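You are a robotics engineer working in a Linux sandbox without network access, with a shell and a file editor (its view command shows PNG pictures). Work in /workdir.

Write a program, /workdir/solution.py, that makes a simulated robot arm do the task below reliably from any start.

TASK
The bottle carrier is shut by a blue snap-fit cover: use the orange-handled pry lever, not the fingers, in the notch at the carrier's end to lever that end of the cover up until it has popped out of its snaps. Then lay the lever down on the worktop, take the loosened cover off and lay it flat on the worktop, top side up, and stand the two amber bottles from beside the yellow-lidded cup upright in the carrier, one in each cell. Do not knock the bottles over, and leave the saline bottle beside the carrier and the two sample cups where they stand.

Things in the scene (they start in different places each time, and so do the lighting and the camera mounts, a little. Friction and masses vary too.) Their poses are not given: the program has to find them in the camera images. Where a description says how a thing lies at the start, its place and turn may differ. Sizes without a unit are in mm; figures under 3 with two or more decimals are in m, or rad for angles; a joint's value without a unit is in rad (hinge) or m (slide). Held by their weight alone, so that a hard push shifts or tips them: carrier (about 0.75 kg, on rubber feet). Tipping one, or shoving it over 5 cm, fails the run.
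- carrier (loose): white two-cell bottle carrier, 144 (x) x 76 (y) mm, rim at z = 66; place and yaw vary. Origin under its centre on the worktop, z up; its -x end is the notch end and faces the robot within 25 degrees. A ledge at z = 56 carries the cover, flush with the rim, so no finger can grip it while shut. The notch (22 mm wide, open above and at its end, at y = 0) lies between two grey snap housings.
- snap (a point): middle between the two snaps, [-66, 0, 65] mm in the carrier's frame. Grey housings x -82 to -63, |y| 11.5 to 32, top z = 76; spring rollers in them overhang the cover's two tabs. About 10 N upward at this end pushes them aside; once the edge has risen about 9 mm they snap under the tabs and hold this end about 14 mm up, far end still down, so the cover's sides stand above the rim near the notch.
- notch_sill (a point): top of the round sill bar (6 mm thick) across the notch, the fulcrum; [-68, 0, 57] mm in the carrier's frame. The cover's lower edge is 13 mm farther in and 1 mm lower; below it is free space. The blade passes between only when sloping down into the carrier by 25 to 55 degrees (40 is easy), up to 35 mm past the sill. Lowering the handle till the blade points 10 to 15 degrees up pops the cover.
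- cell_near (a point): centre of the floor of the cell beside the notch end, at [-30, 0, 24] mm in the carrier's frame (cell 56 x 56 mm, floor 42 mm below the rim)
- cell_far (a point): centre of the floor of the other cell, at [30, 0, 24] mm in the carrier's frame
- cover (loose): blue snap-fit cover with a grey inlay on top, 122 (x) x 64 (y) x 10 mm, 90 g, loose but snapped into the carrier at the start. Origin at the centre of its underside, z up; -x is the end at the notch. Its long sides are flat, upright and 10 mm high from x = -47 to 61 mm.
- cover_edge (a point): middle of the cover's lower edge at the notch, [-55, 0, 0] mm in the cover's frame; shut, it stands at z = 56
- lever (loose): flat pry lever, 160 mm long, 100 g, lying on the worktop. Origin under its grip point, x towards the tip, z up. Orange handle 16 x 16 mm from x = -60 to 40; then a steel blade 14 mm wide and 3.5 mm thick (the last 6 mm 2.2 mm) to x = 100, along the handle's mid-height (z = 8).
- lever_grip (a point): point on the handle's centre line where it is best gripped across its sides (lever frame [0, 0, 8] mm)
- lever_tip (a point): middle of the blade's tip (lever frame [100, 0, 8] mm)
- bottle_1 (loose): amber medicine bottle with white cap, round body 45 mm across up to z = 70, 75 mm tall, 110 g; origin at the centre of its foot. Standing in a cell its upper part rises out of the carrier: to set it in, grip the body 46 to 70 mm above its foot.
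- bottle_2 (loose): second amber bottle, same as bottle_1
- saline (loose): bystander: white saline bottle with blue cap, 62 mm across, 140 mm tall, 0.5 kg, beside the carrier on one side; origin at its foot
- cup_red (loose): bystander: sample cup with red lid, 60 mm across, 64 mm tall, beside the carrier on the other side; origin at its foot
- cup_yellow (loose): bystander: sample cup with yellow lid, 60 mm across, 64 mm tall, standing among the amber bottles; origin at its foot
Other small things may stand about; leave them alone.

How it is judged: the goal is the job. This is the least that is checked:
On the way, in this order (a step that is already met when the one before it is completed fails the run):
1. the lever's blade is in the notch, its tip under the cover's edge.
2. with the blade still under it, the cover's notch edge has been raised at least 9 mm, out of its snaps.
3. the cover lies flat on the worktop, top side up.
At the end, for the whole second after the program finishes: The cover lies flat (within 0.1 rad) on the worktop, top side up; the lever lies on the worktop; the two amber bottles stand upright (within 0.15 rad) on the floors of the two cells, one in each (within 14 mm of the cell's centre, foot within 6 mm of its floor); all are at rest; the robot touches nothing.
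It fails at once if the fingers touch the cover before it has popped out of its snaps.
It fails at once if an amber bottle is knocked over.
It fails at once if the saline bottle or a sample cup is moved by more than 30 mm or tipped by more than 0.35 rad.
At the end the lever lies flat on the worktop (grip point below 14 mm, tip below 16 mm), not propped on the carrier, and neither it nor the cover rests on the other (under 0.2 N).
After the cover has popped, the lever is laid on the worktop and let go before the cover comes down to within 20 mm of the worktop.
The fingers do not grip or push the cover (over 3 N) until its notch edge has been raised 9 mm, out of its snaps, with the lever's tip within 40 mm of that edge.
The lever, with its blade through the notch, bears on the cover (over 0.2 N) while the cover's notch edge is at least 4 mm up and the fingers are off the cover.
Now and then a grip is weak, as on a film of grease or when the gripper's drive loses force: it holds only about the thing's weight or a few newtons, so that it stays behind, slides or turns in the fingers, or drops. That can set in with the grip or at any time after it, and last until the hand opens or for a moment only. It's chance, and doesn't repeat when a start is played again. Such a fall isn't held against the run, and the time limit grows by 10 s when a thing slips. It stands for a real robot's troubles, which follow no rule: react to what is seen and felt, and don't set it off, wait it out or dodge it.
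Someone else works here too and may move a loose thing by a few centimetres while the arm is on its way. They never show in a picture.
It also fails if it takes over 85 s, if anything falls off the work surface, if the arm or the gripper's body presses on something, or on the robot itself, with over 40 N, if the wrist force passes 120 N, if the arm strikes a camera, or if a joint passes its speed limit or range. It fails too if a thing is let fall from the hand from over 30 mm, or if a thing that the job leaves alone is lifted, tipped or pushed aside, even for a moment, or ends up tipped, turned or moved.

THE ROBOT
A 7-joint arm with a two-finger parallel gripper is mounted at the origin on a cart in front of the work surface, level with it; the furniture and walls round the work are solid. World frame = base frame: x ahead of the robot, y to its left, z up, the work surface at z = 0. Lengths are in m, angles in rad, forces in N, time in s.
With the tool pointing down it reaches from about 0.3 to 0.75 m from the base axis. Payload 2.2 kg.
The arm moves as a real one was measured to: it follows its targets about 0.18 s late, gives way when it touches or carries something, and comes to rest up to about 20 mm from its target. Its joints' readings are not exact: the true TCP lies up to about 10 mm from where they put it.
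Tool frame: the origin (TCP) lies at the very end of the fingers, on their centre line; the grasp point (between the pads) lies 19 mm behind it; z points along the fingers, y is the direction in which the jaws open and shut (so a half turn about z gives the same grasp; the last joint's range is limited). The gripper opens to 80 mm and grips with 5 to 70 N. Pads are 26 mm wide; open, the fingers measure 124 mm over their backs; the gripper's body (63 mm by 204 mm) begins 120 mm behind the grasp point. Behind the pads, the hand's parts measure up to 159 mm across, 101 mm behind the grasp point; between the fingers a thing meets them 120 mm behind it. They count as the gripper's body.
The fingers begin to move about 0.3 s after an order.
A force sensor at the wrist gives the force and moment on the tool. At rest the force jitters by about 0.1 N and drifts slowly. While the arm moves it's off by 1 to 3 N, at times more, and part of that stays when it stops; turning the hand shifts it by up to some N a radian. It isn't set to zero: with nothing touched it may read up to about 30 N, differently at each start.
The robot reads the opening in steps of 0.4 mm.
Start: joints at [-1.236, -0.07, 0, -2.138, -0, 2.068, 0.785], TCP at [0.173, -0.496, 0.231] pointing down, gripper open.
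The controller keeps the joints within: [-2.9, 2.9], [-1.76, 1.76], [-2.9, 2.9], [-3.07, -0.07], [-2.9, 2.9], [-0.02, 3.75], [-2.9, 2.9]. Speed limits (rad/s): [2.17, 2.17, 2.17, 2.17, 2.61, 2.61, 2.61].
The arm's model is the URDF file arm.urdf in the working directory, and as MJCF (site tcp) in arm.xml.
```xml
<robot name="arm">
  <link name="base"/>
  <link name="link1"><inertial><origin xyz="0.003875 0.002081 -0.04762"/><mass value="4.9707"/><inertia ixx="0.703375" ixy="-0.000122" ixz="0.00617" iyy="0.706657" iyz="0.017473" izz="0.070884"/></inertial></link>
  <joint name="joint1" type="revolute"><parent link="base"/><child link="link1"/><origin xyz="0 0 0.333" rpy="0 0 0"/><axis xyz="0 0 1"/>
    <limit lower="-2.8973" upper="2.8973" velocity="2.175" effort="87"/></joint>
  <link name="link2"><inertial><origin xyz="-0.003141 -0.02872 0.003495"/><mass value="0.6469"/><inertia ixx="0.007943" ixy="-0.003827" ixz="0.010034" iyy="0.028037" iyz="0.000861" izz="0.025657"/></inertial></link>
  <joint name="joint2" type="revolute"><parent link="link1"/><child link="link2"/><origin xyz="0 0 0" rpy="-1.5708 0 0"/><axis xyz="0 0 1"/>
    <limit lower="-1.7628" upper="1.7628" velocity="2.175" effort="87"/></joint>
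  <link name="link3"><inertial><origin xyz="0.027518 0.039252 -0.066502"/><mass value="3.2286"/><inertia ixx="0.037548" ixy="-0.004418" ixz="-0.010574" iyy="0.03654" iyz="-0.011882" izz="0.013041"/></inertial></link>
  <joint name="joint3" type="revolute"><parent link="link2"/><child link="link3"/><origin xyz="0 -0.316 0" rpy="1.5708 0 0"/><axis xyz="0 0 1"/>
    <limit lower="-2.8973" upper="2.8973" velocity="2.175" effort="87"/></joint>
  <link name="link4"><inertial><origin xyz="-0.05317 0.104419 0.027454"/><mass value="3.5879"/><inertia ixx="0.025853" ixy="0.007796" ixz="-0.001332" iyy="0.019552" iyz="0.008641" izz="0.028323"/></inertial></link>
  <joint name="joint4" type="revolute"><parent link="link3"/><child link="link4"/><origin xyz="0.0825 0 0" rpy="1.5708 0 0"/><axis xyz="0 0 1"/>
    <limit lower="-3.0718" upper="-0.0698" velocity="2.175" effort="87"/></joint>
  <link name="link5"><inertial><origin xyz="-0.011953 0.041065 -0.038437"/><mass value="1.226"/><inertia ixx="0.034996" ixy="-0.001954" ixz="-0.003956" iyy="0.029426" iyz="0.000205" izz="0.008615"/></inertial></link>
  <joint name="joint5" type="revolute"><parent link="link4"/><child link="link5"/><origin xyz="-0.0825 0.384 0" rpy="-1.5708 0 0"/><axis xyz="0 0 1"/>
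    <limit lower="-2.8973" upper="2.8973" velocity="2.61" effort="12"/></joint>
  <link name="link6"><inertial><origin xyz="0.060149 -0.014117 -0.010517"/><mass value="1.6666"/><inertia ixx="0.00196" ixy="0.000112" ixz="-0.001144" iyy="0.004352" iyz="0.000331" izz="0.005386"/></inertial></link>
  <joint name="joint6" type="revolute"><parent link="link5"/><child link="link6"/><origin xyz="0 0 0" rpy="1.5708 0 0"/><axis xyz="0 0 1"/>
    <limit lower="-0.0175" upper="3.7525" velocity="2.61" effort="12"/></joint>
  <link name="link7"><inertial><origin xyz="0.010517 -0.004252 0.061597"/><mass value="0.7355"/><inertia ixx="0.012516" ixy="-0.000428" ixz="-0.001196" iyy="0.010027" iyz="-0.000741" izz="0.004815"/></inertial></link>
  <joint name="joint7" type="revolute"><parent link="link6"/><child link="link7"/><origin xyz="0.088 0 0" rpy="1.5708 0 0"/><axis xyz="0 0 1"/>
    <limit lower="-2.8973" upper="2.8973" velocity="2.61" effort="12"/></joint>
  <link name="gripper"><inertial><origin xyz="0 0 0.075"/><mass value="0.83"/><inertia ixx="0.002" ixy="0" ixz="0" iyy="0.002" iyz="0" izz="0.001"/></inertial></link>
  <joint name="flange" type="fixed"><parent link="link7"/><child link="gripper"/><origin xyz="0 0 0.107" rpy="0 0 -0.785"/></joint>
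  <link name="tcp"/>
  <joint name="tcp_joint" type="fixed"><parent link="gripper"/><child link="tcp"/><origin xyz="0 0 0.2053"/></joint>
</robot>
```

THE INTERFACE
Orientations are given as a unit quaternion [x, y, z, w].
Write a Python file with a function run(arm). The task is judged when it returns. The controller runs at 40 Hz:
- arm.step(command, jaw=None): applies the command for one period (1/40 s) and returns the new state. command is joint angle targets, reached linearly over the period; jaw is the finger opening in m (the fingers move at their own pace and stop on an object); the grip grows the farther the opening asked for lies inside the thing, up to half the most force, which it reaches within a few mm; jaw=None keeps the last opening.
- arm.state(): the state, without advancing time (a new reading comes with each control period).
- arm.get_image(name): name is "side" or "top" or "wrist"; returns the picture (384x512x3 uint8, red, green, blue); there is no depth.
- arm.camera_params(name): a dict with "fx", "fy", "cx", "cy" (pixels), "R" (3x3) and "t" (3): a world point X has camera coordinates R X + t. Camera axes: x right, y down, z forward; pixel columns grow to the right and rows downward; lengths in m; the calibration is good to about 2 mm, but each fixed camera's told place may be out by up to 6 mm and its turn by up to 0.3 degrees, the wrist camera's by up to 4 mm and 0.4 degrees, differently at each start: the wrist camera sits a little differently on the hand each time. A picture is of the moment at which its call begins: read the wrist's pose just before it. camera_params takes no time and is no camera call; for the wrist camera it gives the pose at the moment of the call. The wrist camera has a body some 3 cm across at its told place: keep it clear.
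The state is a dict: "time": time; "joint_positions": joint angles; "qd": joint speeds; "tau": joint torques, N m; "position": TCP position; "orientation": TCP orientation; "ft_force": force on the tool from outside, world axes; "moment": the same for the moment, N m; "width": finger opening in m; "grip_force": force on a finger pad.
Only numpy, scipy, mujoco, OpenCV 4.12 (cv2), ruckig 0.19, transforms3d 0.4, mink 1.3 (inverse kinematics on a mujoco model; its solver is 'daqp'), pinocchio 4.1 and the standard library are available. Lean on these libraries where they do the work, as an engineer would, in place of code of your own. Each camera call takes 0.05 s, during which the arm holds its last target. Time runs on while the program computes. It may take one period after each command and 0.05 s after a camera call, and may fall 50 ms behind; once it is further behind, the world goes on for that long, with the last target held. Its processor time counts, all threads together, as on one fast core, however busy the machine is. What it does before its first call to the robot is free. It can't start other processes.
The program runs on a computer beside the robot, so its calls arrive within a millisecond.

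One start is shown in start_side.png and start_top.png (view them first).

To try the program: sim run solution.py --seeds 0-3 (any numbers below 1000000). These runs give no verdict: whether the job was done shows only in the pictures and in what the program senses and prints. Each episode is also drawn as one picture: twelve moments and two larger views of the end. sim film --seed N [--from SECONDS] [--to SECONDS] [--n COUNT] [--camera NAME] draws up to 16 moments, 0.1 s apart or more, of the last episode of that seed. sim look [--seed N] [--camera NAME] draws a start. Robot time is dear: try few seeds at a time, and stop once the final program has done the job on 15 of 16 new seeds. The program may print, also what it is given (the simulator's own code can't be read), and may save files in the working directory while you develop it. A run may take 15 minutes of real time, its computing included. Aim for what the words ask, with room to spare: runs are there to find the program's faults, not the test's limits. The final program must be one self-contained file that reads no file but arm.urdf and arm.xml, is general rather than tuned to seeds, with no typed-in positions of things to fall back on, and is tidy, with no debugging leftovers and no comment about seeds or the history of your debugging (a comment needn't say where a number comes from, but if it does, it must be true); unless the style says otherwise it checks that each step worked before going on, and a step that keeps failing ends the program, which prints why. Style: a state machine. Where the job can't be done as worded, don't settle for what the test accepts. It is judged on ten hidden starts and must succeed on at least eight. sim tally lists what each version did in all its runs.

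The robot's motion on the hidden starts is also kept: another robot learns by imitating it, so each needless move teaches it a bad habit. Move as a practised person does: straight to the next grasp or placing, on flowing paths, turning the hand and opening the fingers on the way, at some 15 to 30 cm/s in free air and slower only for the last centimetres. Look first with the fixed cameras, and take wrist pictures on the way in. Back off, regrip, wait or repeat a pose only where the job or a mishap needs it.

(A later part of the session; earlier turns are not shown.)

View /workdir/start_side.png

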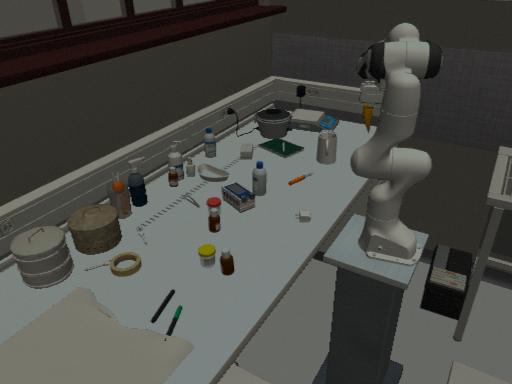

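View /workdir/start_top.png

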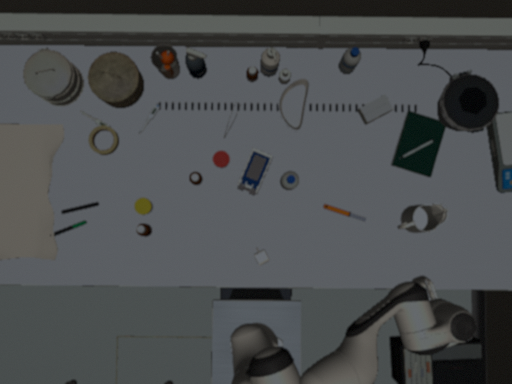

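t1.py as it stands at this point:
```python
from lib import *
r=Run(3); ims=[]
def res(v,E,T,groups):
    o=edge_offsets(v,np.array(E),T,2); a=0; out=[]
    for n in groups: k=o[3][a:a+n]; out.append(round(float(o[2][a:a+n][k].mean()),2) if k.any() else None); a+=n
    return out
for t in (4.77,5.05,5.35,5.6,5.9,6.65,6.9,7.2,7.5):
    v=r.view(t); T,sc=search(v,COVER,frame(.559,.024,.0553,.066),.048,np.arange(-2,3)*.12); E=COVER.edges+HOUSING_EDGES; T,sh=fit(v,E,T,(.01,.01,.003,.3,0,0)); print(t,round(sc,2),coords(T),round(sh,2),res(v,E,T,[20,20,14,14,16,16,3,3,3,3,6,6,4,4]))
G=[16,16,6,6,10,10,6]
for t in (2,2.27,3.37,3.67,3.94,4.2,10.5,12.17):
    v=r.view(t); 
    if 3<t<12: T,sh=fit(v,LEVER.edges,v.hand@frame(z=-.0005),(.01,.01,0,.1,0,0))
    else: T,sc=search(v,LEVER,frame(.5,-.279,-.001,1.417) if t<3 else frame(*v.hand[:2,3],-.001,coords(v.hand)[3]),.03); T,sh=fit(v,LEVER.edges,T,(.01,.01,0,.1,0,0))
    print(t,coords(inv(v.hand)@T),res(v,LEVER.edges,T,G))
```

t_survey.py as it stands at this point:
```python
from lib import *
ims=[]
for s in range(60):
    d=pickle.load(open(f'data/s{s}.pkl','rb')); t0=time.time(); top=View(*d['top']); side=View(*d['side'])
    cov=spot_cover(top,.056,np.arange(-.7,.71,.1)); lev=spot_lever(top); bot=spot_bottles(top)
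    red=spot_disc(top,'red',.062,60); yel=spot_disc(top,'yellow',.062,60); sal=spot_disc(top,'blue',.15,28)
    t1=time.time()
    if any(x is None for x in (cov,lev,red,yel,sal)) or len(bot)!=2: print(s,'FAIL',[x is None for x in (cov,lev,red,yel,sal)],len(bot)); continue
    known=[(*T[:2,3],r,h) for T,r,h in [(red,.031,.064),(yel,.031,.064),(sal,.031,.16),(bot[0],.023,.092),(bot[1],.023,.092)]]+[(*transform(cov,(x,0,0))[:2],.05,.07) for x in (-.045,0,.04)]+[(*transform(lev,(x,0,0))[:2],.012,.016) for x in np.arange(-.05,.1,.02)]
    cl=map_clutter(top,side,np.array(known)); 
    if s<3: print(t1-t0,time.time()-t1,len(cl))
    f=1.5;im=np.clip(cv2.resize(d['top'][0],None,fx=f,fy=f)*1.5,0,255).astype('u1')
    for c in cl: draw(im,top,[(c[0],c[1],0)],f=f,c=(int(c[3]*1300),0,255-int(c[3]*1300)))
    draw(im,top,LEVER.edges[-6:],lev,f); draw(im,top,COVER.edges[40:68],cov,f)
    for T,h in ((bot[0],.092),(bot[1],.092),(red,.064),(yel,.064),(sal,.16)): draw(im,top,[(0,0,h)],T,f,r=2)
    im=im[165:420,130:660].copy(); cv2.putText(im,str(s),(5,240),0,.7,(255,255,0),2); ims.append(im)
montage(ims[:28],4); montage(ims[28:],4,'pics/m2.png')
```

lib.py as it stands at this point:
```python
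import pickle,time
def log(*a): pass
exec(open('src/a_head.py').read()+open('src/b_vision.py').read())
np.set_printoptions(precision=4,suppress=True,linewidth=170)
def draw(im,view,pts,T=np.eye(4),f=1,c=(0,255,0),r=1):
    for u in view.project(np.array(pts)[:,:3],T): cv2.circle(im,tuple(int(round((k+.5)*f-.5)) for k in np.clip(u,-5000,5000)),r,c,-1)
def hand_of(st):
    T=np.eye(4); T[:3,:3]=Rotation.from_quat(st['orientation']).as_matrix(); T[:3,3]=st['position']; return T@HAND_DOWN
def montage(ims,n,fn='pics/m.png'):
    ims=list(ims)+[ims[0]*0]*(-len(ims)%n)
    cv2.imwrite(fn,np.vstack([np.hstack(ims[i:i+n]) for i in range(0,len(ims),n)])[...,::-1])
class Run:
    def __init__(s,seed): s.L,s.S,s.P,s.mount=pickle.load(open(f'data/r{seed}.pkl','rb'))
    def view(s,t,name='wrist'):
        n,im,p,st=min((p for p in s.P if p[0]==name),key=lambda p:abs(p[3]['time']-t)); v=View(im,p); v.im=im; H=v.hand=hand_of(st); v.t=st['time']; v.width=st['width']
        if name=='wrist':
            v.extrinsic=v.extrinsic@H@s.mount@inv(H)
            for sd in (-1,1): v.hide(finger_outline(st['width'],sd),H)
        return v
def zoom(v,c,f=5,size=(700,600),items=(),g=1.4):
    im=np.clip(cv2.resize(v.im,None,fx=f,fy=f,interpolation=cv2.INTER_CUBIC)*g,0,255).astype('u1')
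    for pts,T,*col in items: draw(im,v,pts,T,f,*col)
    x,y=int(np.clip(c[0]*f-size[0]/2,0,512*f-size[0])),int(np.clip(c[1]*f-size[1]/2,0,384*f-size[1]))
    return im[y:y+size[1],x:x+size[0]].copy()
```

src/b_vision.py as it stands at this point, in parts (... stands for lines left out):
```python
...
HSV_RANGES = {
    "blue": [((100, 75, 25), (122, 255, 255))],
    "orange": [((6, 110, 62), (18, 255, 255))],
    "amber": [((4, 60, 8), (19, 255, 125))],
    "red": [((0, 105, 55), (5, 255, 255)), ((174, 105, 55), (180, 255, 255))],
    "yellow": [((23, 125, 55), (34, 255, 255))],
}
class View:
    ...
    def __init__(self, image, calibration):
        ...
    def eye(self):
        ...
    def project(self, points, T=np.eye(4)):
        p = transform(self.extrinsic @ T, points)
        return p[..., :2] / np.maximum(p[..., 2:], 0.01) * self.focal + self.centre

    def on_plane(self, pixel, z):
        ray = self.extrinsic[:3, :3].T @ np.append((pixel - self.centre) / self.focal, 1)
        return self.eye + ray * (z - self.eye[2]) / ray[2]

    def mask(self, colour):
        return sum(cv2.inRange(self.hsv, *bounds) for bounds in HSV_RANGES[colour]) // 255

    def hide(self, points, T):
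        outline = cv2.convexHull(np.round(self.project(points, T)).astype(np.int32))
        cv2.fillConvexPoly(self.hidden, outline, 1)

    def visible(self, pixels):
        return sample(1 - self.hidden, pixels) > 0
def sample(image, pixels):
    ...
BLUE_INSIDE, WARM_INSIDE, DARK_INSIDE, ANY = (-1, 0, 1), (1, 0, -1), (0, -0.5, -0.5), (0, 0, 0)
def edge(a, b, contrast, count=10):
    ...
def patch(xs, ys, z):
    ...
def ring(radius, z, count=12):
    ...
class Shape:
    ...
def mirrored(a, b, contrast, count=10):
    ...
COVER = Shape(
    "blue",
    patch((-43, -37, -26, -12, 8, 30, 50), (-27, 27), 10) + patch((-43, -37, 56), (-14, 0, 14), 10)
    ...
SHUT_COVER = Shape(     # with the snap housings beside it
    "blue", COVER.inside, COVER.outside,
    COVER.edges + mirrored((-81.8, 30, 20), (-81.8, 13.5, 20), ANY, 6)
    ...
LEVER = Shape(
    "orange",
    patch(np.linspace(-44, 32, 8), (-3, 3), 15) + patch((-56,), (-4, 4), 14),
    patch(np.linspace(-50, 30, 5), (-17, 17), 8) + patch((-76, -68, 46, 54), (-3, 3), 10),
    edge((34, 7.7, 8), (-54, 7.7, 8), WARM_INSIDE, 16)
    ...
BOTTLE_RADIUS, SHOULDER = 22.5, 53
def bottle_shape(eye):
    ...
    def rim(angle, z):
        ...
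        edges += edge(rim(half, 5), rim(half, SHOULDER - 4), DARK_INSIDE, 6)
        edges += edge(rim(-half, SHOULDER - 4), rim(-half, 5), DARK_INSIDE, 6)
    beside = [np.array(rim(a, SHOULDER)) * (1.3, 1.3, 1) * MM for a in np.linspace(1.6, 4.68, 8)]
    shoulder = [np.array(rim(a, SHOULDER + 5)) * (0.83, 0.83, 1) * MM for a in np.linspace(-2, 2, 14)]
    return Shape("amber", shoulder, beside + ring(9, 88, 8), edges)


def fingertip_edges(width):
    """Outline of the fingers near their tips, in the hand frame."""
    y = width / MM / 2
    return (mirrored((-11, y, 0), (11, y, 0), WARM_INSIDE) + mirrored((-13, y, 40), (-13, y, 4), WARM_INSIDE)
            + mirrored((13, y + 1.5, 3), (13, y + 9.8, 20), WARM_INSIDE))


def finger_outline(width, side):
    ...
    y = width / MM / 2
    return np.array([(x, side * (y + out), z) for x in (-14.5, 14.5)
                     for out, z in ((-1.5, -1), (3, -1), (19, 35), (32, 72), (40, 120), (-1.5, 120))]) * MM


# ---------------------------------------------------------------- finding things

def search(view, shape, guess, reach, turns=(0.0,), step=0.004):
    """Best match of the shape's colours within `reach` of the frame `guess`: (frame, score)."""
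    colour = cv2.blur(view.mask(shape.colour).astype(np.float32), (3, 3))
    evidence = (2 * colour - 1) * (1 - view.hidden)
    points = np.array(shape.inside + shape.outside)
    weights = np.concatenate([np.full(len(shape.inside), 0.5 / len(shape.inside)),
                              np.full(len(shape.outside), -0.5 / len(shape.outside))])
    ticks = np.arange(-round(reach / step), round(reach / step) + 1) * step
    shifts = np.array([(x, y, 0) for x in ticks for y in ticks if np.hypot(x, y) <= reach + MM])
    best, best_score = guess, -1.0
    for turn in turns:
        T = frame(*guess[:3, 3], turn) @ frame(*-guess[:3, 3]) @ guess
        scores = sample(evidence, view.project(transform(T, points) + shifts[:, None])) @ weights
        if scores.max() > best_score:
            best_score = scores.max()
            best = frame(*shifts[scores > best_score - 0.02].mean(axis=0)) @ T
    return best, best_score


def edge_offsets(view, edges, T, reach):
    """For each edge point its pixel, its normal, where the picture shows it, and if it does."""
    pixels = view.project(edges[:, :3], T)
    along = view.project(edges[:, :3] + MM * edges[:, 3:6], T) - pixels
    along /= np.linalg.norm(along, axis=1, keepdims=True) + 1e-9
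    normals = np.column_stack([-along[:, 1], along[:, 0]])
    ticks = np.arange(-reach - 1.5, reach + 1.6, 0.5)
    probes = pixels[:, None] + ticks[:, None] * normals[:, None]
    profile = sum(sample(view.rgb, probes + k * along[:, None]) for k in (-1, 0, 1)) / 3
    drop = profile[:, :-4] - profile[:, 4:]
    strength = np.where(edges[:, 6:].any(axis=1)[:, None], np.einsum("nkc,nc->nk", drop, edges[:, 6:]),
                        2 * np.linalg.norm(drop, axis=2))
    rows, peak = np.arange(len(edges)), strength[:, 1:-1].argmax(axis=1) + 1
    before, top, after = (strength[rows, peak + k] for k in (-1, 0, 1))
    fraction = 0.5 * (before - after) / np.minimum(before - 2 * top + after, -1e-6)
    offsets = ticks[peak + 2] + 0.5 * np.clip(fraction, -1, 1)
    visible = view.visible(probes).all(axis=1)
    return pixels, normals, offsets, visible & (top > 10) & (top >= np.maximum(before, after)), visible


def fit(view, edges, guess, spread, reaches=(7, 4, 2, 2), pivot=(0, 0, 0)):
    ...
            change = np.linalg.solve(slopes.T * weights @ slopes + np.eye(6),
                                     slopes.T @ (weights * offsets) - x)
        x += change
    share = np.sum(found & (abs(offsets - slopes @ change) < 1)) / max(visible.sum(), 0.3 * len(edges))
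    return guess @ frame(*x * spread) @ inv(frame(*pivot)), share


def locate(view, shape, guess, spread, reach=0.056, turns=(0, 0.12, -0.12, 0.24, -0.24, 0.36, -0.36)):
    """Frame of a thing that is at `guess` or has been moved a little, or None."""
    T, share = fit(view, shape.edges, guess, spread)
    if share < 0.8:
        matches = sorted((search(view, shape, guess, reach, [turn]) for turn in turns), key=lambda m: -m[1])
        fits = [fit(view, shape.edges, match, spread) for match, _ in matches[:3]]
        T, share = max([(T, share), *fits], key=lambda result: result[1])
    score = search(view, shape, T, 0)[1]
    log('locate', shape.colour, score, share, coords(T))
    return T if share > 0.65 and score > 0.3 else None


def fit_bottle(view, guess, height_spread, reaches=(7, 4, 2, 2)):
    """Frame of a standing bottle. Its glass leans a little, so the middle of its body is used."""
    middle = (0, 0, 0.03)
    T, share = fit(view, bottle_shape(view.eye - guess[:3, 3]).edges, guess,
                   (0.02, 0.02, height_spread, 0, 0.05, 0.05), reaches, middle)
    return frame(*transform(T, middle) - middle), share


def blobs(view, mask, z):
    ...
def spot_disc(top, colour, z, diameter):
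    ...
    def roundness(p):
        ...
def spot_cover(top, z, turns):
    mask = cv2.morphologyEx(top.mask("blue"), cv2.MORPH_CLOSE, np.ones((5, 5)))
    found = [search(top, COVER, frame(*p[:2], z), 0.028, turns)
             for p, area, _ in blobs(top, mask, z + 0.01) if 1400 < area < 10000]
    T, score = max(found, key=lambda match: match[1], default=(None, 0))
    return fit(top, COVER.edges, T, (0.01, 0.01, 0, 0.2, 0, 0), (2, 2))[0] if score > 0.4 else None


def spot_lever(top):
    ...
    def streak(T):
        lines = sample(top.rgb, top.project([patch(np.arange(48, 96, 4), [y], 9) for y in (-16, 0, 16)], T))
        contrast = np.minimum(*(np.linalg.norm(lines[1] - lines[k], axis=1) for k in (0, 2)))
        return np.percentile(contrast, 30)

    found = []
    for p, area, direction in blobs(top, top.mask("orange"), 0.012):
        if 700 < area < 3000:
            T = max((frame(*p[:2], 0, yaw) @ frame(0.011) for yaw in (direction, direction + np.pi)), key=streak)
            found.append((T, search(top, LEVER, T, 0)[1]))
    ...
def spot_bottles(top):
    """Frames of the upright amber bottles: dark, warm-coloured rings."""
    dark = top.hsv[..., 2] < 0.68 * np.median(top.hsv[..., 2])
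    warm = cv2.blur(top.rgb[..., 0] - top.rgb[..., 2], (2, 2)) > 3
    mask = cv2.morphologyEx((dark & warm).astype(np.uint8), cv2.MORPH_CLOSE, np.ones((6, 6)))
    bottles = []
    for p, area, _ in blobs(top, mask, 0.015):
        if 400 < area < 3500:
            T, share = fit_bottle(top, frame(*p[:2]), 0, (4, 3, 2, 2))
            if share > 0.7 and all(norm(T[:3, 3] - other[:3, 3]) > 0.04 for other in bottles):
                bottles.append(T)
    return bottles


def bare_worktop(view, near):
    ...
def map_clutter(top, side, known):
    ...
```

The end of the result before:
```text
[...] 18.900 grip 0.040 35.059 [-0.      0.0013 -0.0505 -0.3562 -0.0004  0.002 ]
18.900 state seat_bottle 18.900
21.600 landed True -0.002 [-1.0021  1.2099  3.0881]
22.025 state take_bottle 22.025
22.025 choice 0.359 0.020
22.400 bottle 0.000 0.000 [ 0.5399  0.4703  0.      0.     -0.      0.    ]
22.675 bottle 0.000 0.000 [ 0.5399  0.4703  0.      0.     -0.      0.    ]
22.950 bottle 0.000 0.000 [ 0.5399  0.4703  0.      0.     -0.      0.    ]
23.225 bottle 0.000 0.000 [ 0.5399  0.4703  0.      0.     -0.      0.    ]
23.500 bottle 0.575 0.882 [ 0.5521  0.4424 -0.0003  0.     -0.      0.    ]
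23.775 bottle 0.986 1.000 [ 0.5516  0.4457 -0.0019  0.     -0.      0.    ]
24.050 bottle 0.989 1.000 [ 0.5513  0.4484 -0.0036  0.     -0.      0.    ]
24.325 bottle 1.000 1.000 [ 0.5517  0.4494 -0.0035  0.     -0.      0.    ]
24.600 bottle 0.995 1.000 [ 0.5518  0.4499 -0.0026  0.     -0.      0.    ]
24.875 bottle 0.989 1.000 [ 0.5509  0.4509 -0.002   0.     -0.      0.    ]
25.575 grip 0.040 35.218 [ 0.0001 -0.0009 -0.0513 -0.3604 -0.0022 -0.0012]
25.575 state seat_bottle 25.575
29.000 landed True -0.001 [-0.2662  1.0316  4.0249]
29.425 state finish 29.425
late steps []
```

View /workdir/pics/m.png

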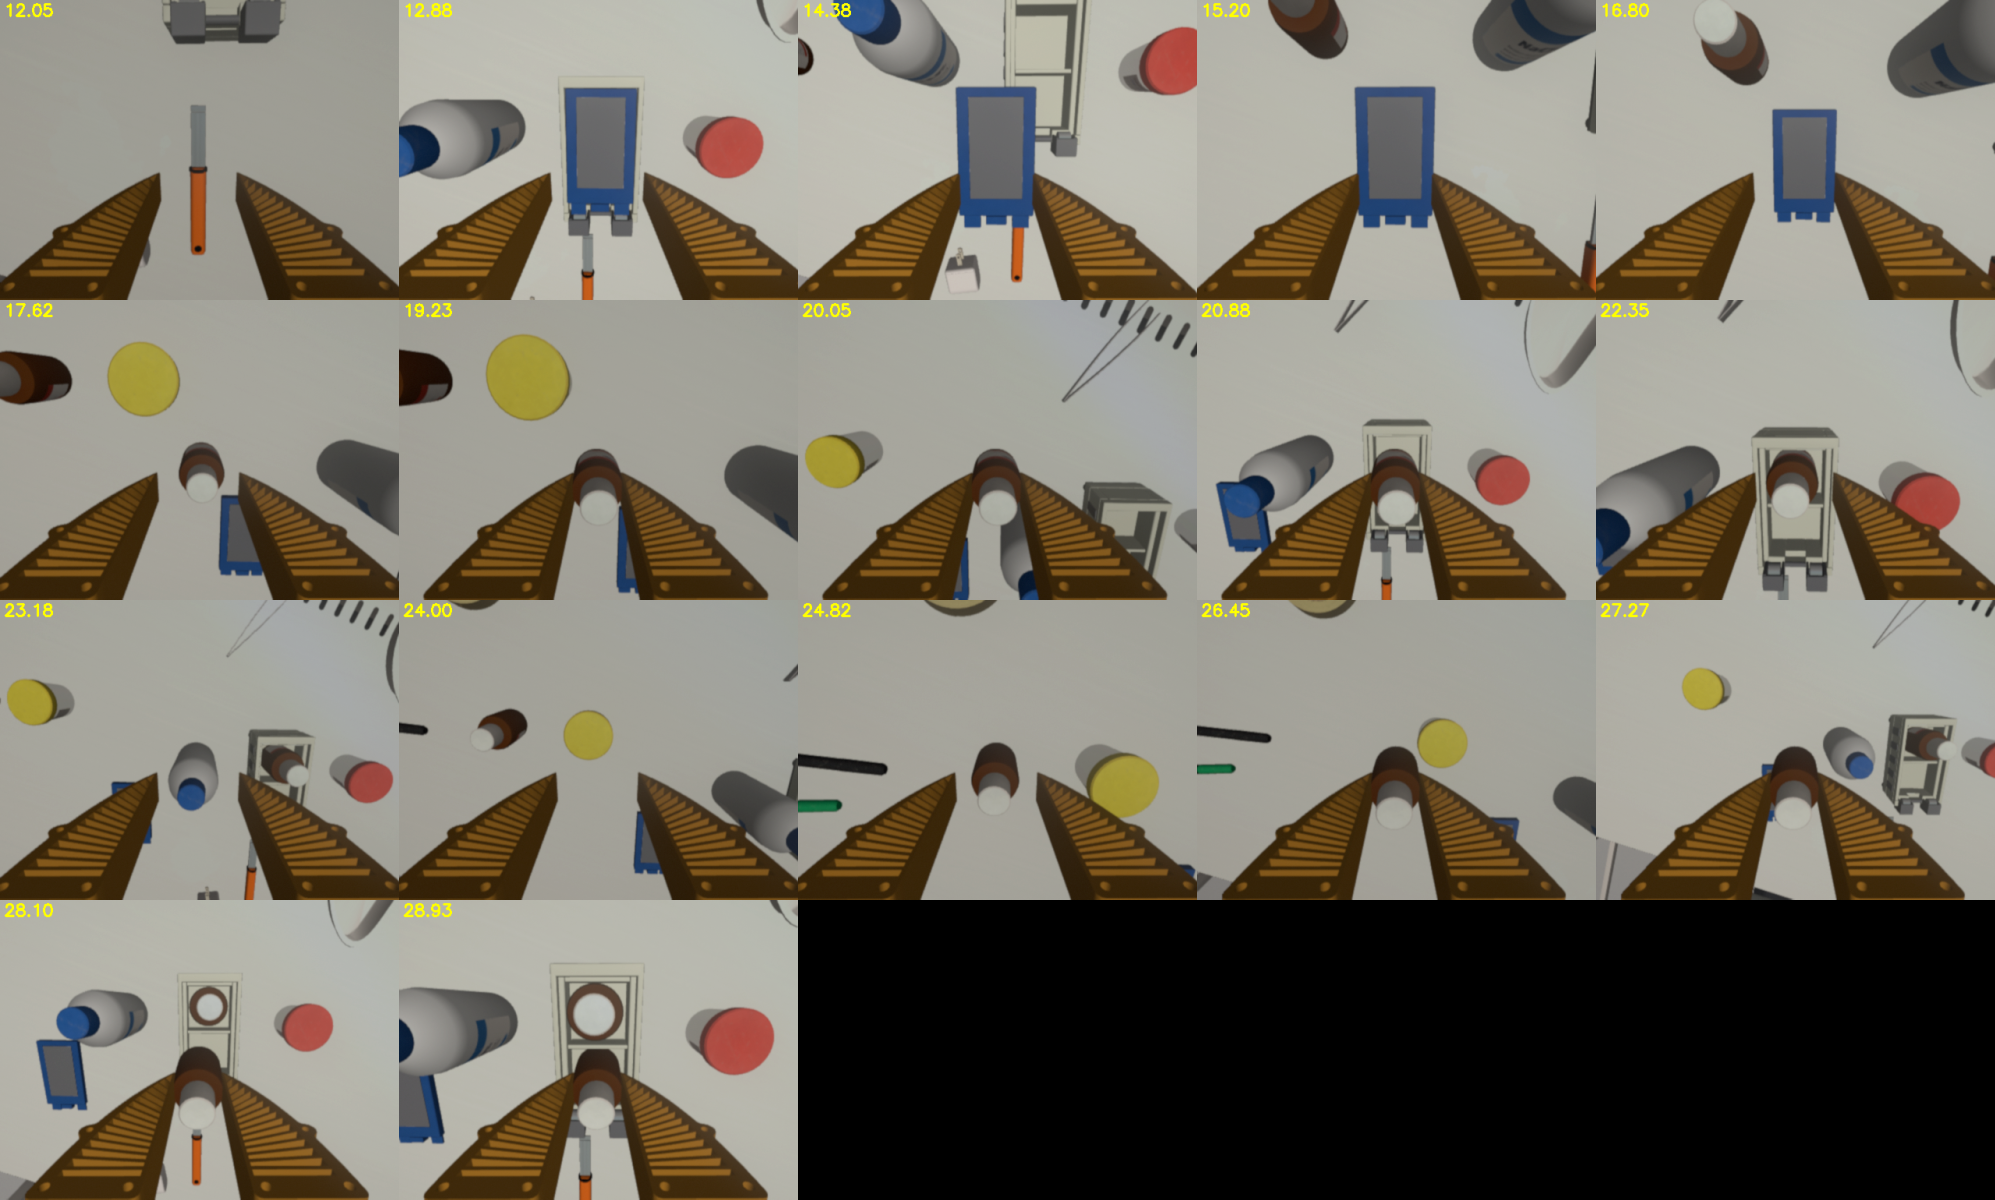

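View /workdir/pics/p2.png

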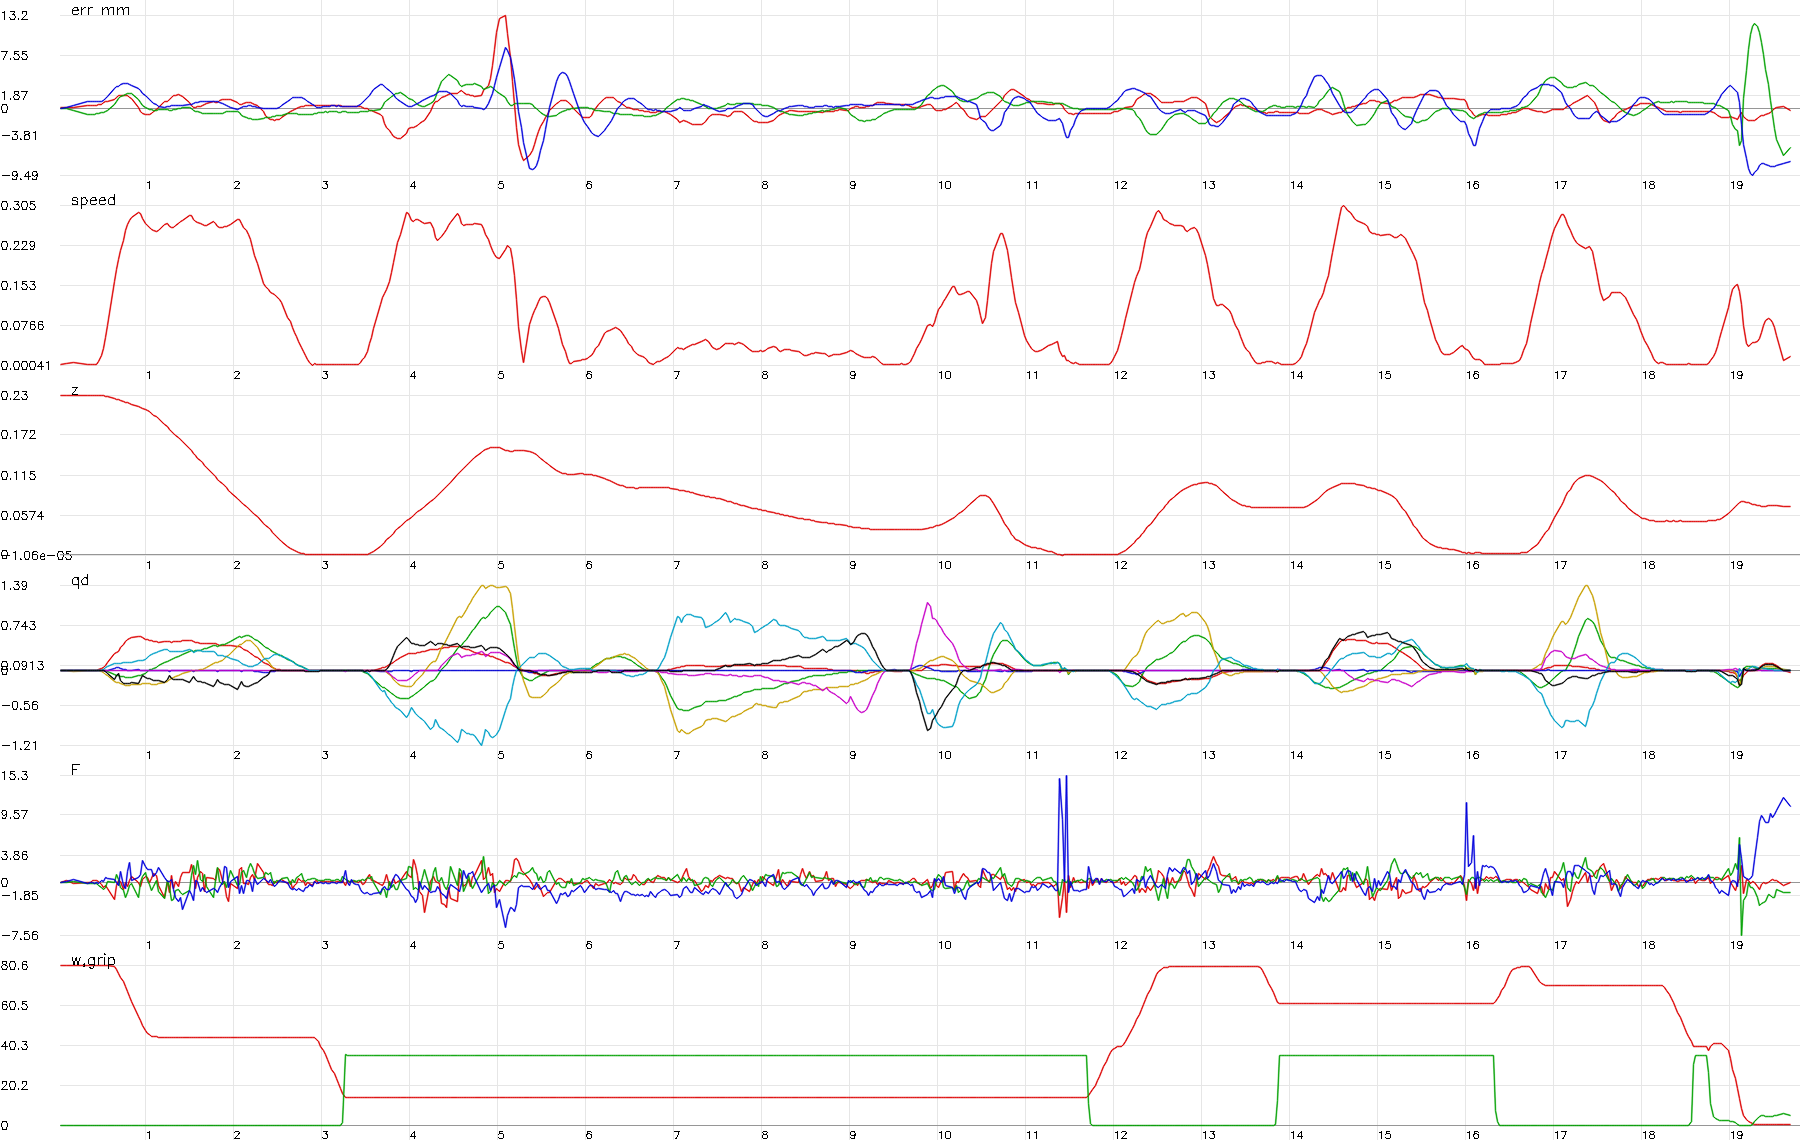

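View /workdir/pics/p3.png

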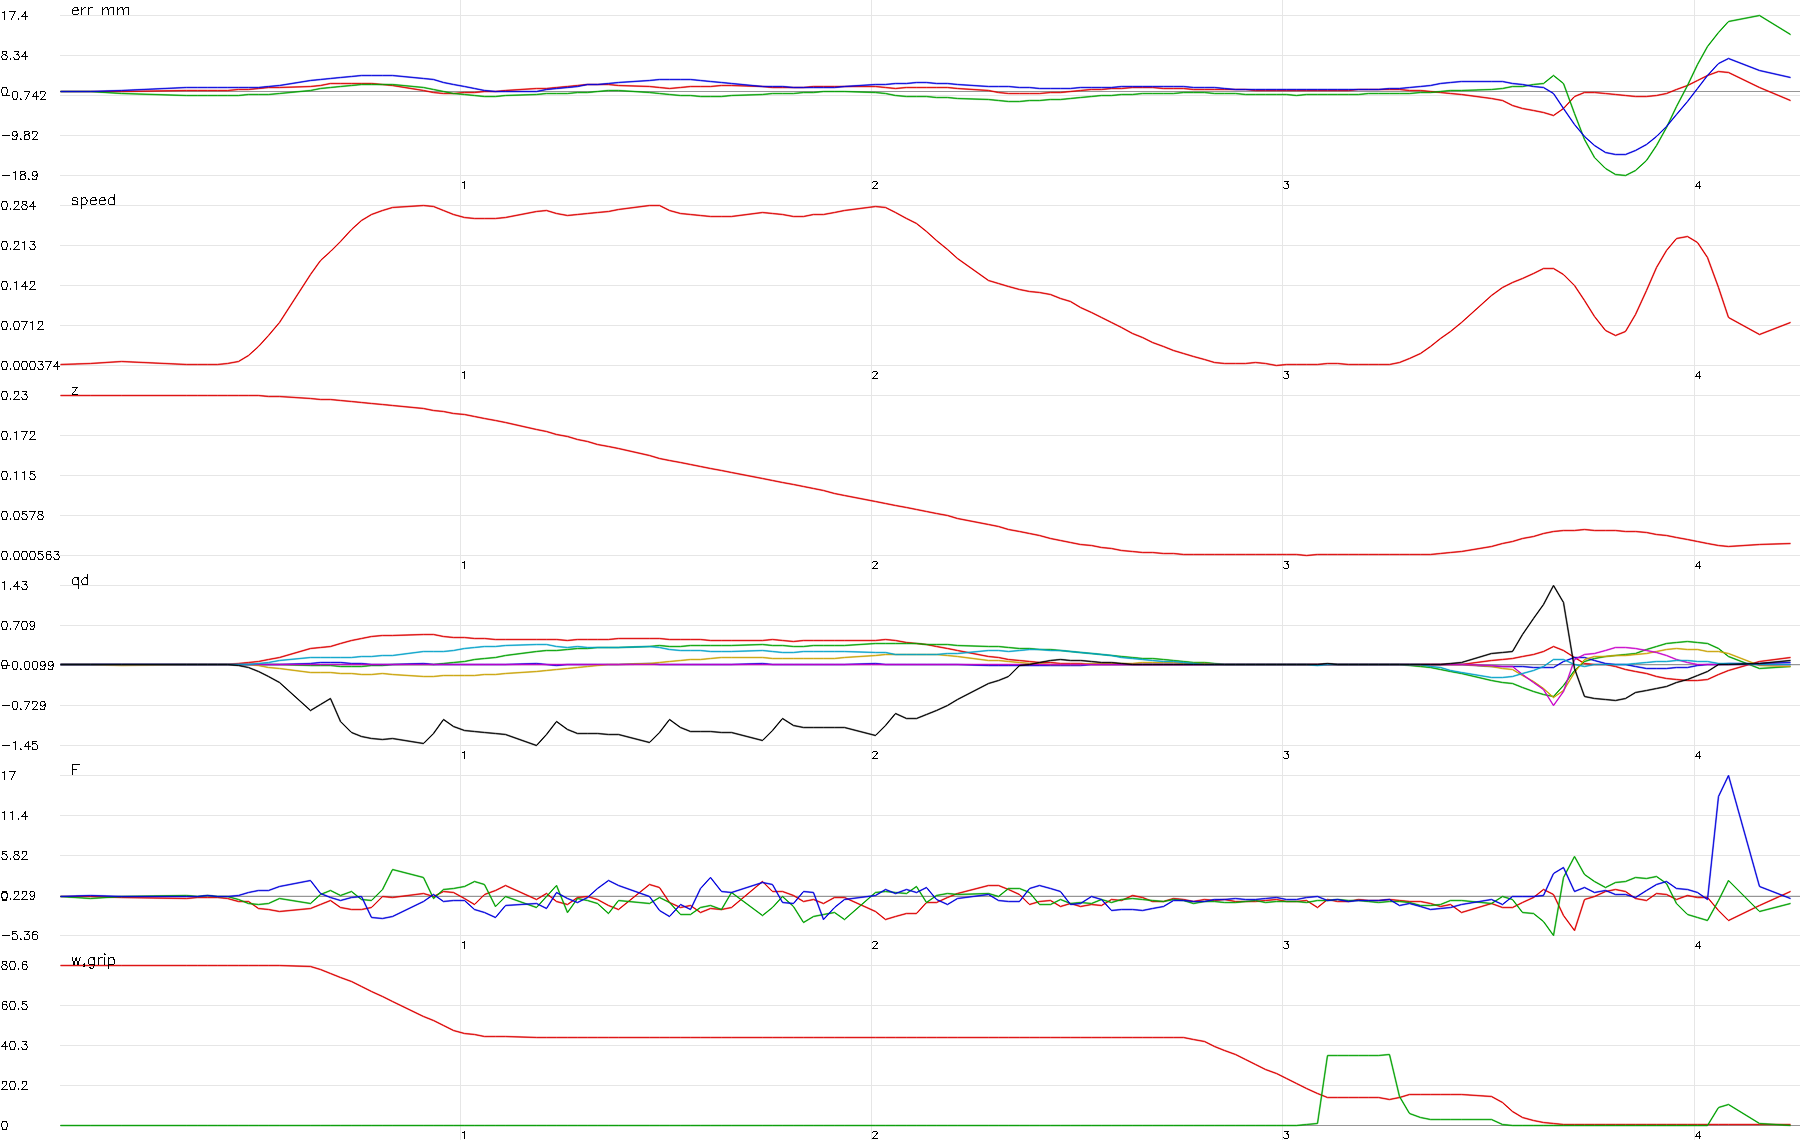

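```bash
cd /workdir; cat > t1.py <<'E'
from lib import *
ims=[]
def rect(x0,x1,y,z): return edge((x0,y,z),(x1,y,z),ANY,25)+edge((x0,-y,z),(x1,-y,z),ANY,25)+edge((x0,-y,z),(x0,y,z),ANY,15)+edge((x1,-y,z),(x1,y,z),ANY,15)
for seed,C,ts in ((1,frame(.5964,-.0165,-.0012,.36),(20.6,21.15,22.35,28.1,28.65)),(0,frame(.5041,-.0694,-.002,-.379),(19.5,20.1,21.6))):
  r=Run(seed)
  for t in ts:
    v=r.view(t); ims.append(zoom(v,v.project([(0,0,.05)],C)[0],f=4,size=(500,800),items=[(rect(-72,72,38,66),C),(rect(-62.5,62.5,33.5,66),C,(255,0,0)),(rect(2,58,28,56),C,(0,0,255))]))
montage(ims,4)
E
python t1.py
```

View /workdir/pics/m.png

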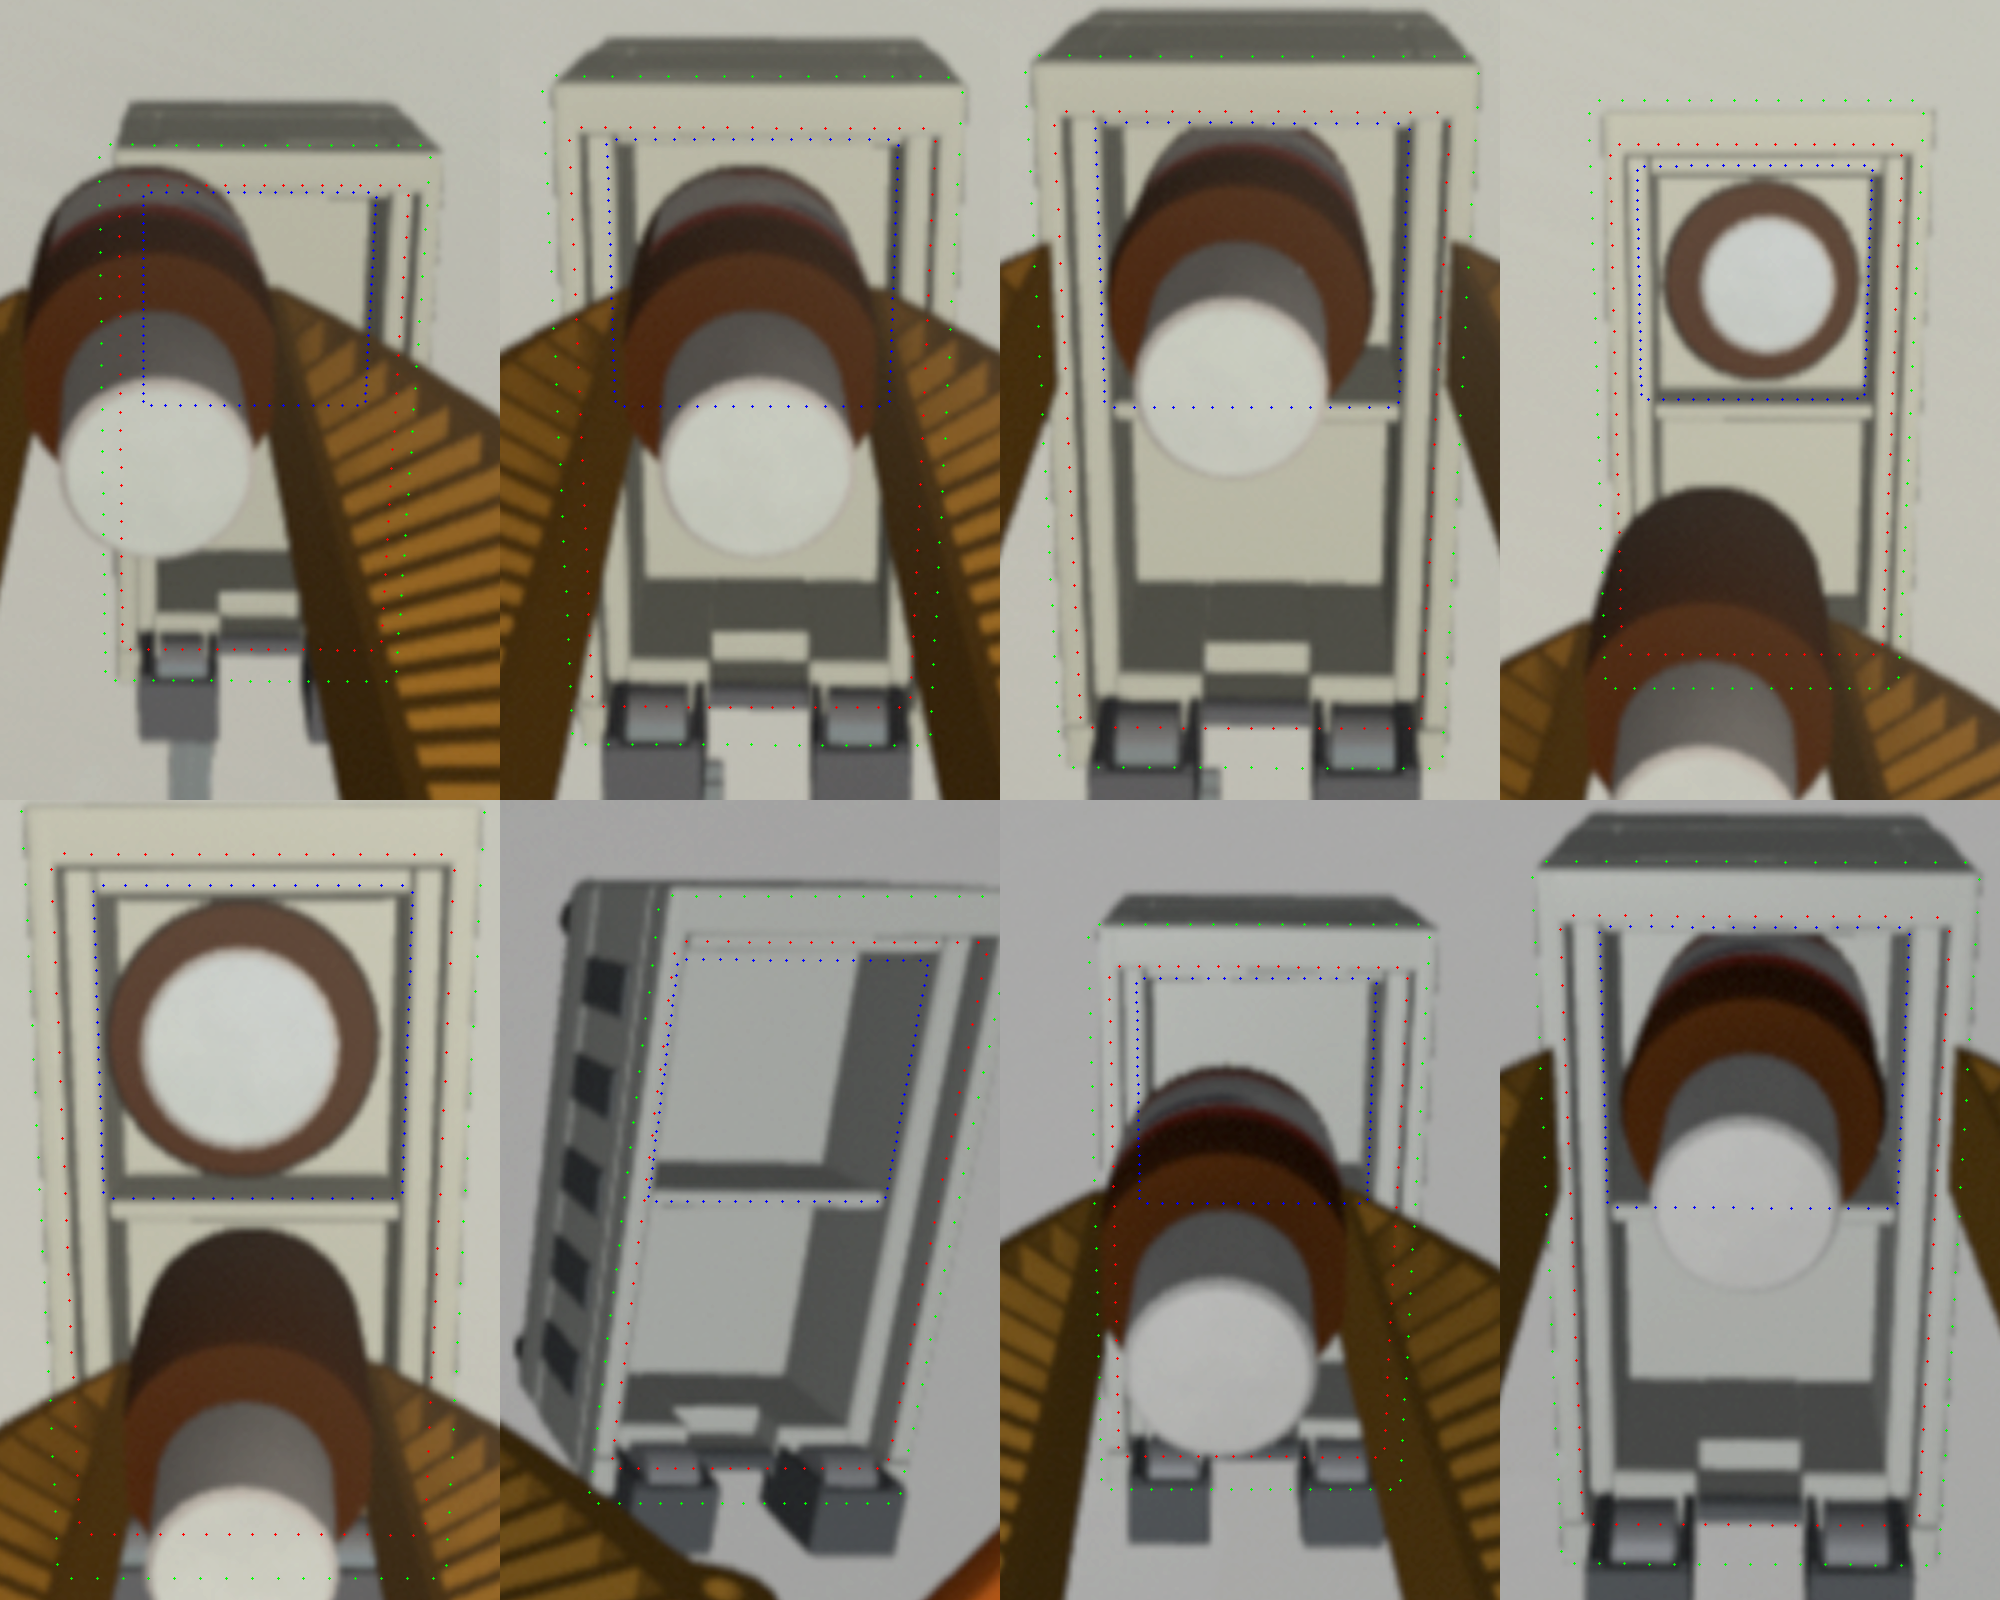

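```bash
cd /workdir; python - <<'E'
s=open('src/b_vision.py').read()
s=s.replace('''    def mask(self, colour):
''','''    def mask(self, colour):
        if colour == "dark":
            return (self.hsv[..., 2] < 0.72 * np.median(self.hsv[::8, ::8, 2])).astype(np.uint8)
''')
s=s.replace('''    dark = top.hsv[..., 2] < 0.68 * np.median(top.hsv[..., 2])
''','').replace("(dark & warm).astype(np.uint8)",'top.mask("dark") * warm')
s=s.replace('''def fingertip_edges''','''# Walls of the open carrier: two ends of the top edge, its height and the wall's depth.
CARRIER_WALLS = [((52, 28), (-52, 28), 56, 32), ((-52, -28), (52, -28), 56, 32),
                 ((58, 33.2), (-52, 33.2), 66, 10), ((-52, -33.2), (58, -33.2), 66, 10),
                 ((-60, 38), (68, 38), 66, 50), ((68, -38), (-60, -38), 66, 50),
                 ((72, 34), (72, -34), 66, 50), ((58, -24), (58, 24), 56, 32),
                 ((2, 24), (2, -24), 50, 26), ((-2, -24), (-2, 24), 50, 26),
                 ((-58, 26), (-58, 13), 56, 32), ((-58, -13), (-58, -26), 56, 32)]


def carrier_shape(eye):
    """The open carrier as seen from `eye`, a point in its frame: walls are dark, tops are light."""
    inside = patch((-79, -73), (-27, -16, 16, 27), 76)
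    outside = patch((-90,), (-26, -16, 16, 26), 76) + patch((67,), (-24, -8, 8, 24), 66)
    edges = mirrored((-81.8, 30, 76), (-81.8, 13.5, 76), DARK_INSIDE, 5)
    for a, b, z, depth in CARRIER_WALLS:
        a, b = np.array([*a, z]), np.array([*b, z])
        facing = np.cross((0, 0, 1), b - a) / norm(b - a)
        offset = eye / MM - a
        if depth * (offset @ facing) / offset[2] > 1.1:
            wall = edge(a, b, DARK_INSIDE, round(norm(b - a) / 6))
            edges += wall
            tops = np.array(wall)[::2, :3]
            inside += list(tops - (0, 0, depth / 2 * MM))
            outside += list(tops - 2.5 * MM * facing)
    return Shape("dark", inside, outside, edges)


def fingertip_edges''')
a=s.index("def locate("); b=s.index("def fit_bottle(")
s=s[:a]+'''def locate(view, shape, guess, spread, reach=0.056, turns=np.arange(-3, 4) * 0.12, pivot=(0, 0, 0)):
    """Find a thing that is at `guess` or near it: (frame, share of edges found, zero if unsure)."""
    T, share = fit(view, shape.edges, guess, spread, pivot=pivot)
    if share < 0.8 and reach:
        fits = [fit(view, shape.edges, match, spread, pivot=pivot)
                for match, _ in search(view, shape, guess, reach, turns)[:3]]
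        T, share = max([(T, share), *fits], key=lambda result: result[1])
    score = search(view, shape, T, 0)[0][1]
    log('locate', shape.colour, score, share, coords(T))
    return T, share if share > 0.65 and score > 0.25 else 0.0


'''+s[b:]
a=s.index("    best, best_score = guess, -1.0"); b=s.index("def edge_offsets")
s=s[:a]+'''    matches = []
    for turn in turns:
        T = frame(*guess[:3, 3], turn) @ frame(*-guess[:3, 3]) @ guess
        scores = sample(evidence, view.project(transform(T, points) + shifts[:, None])) @ weights
        peak = (scores > scores.max() - 0.02) & (abs(shifts - shifts[scores.argmax()]) < 0.01).all(axis=1)
        matches.append((frame(*shifts[peak].mean(axis=0)) @ T, scores.max()))
    return sorted(matches, key=lambda match: -match[1])


'''+s[b:]
s=s.replace('''Best match of the shape's colours within `reach` of the frame `guess`: (frame, score)."""''','''Match the shape's colours within `reach` of `guess`: (frame, score) per turn, best first."""''')
s=s.replace("0.028, turns)\n","0.028, turns)[0]\n").replace("search(top, LEVER, T, 0)[1]","search(top, LEVER, T, 0)[0][1]")
s=s.replace("def search(view, shape, guess, reach, turns=(0.0,), step=0.004):","def search(view, shape, guess, reach, turns=(0.0,)):")
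s=s.replace("    ticks = np.arange(-round(reach / step)","    step = max(0.0035, reach / 18)\n    ticks = np.arange(-round(reach / step)")
open('src/b_vision.py','w').write(s)
E
python t_survey.py
cat > t1.py <<'E'
from lib import *
rng=np.random.default_rng(0)
def hide_bottle(v,T): v.hide(ring(25,0)+ring(25,64)+ring(17,92),T)
for seed,C,ts in ((1,frame(.5964,-.0165,-.0012,.36),(20.05,20.3,20.6,20.88,21.15,21.4,22.35,27.55,27.8,28.1,28.4,28.65)),(0,frame(.5041,-.0694,-.002,-.379),(19.5,19.8,20.1,20.4,21.6))):
  r=Run(seed)
  for t in ts:
    v=r.view(t)
    if v.width<.05: hide_bottle(v,v.hand@frame(z=-.051))
    if t>21.5: hide_bottle(v,C@frame(.03,0,.024))
    S=carrier_shape(transform(inv(C),v.eye)); T,sh=locate(v,S,C,(.02,.02,.003,.1,0,0)); sc=search(v,S,T,0)[0][1]
    o=edge_offsets(v,np.array(S.edges),T,2); E=np.array(S.edges)
    dv=o[2][o[3]&(abs(abs(E[:,0])-.002)<1e-4)&(E[:,2]<.055)]
    ok=[]; t0=time.time()
    for k in range(8):
        a=rng.uniform(0,6.28); G=frame(.035*np.cos(a),.035*np.sin(a))@C@frame(yaw=rng.uniform(-.2,.2)); T2,s2=locate(v,carrier_shape(transform(inv(G),v.eye)),G,(.02,.02,.003,.1,0,0)); ok.append('-' if not s2 else 'o' if norm((T2-T)[:3,3])<.002 else 'X%.2f/%.0f'%(s2,norm((T2-T)[:3,3])*1e3))
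    print(t,'%.3f'%norm((v.hand-C)[:2,3]),coords(T)[:4],round(sh,2),round(sc,2),o[4].sum(),dv.mean().round(2) if len(dv) else '',*ok,'%.3f'%((time.time()-t0)/8))
E
python t1.py
```

```text
0.030721664428710938 0.03969216346740723 1739
0.028588056564331055 0.03264117240905762 1638
0.02675318717956543 0.03325772285461426 1643
20.05 0.192 [ 0.5978 -0.0215 -0.0014  0.3557] 0.85 0.46 42  o o o o o o o o 0.041
20.3 0.130 [ 0.5969 -0.0201 -0.0013  0.3481] 0.0 0.23 17  - - - - - - - - 0.044
20.6 0.060 [ 0.596  -0.0203 -0.0022  0.3514] 1.0 0.37 24  - o o o o o - - 0.044
20.88 0.028 [ 0.5956 -0.0195 -0.0021  0.3561] 1.0 0.36 40  - o o o o o o X0.71/19 0.044
21.15 0.029 [ 0.5955 -0.0183 -0.002   0.3585] 1.0 0.42 40  - o o o o o o o 0.047
21.4 0.030 [ 0.5954 -0.0178 -0.0023  0.3593] 1.0 0.43 37  o o o X0.67/7 o o o o 0.047
22.35 0.030 [ 0.5956 -0.0178 -0.0018  0.3625] 0.96 0.7 73  o o o o o o o o 0.044
27.55 0.129 [ 0.5979 -0.0223 -0.0001  0.3562] 1.0 0.7 58 0.41 o o o o o o o o 0.043
27.8 0.066 [ 0.5968 -0.0212 -0.0001  0.3594] 1.0 0.6 46 0.18 o o o o o o o o 0.042
28.1 0.031 [ 0.5953 -0.02    0.0003  0.3607] 1.0 0.42 41 -0.01 - o - o o - o X0.82/4 0.034
28.4 0.032 [ 0.5957 -0.0182 -0.0001  0.3615] 1.0 0.45 56 0.7 o o o o o - o o 0.028
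28.65 0.031 [ 0.5957 -0.017  -0.0014  0.3638] 0.97 0.47 59 1.46 o o o o X1.00/2 o o o 0.034
19.5 0.146 [ 0.5063 -0.0706 -0.0002 -0.3932] 0.93 0.91 73 1.09 o o o o o o o o 0.042
19.8 0.073 [ 0.5042 -0.0706 -0.0006 -0.3898] 1.0 0.69 63 0.32 o o o o o o o o 0.040
20.1 0.028 [ 0.5027 -0.0711 -0.0035 -0.3902] 0.95 0.4 37  - o o o o o o o 0.037
20.4 0.029 [ 0.5028 -0.0692 -0.0038 -0.3911] 0.83 0.39 42  o o X0.93/5 o o o X1.00/4 o 0.039
21.6 0.031 [ 0.5025 -0.069  -0.0032 -0.3846] 1.0 0.64 70  o o o o o o o o 0.038
```

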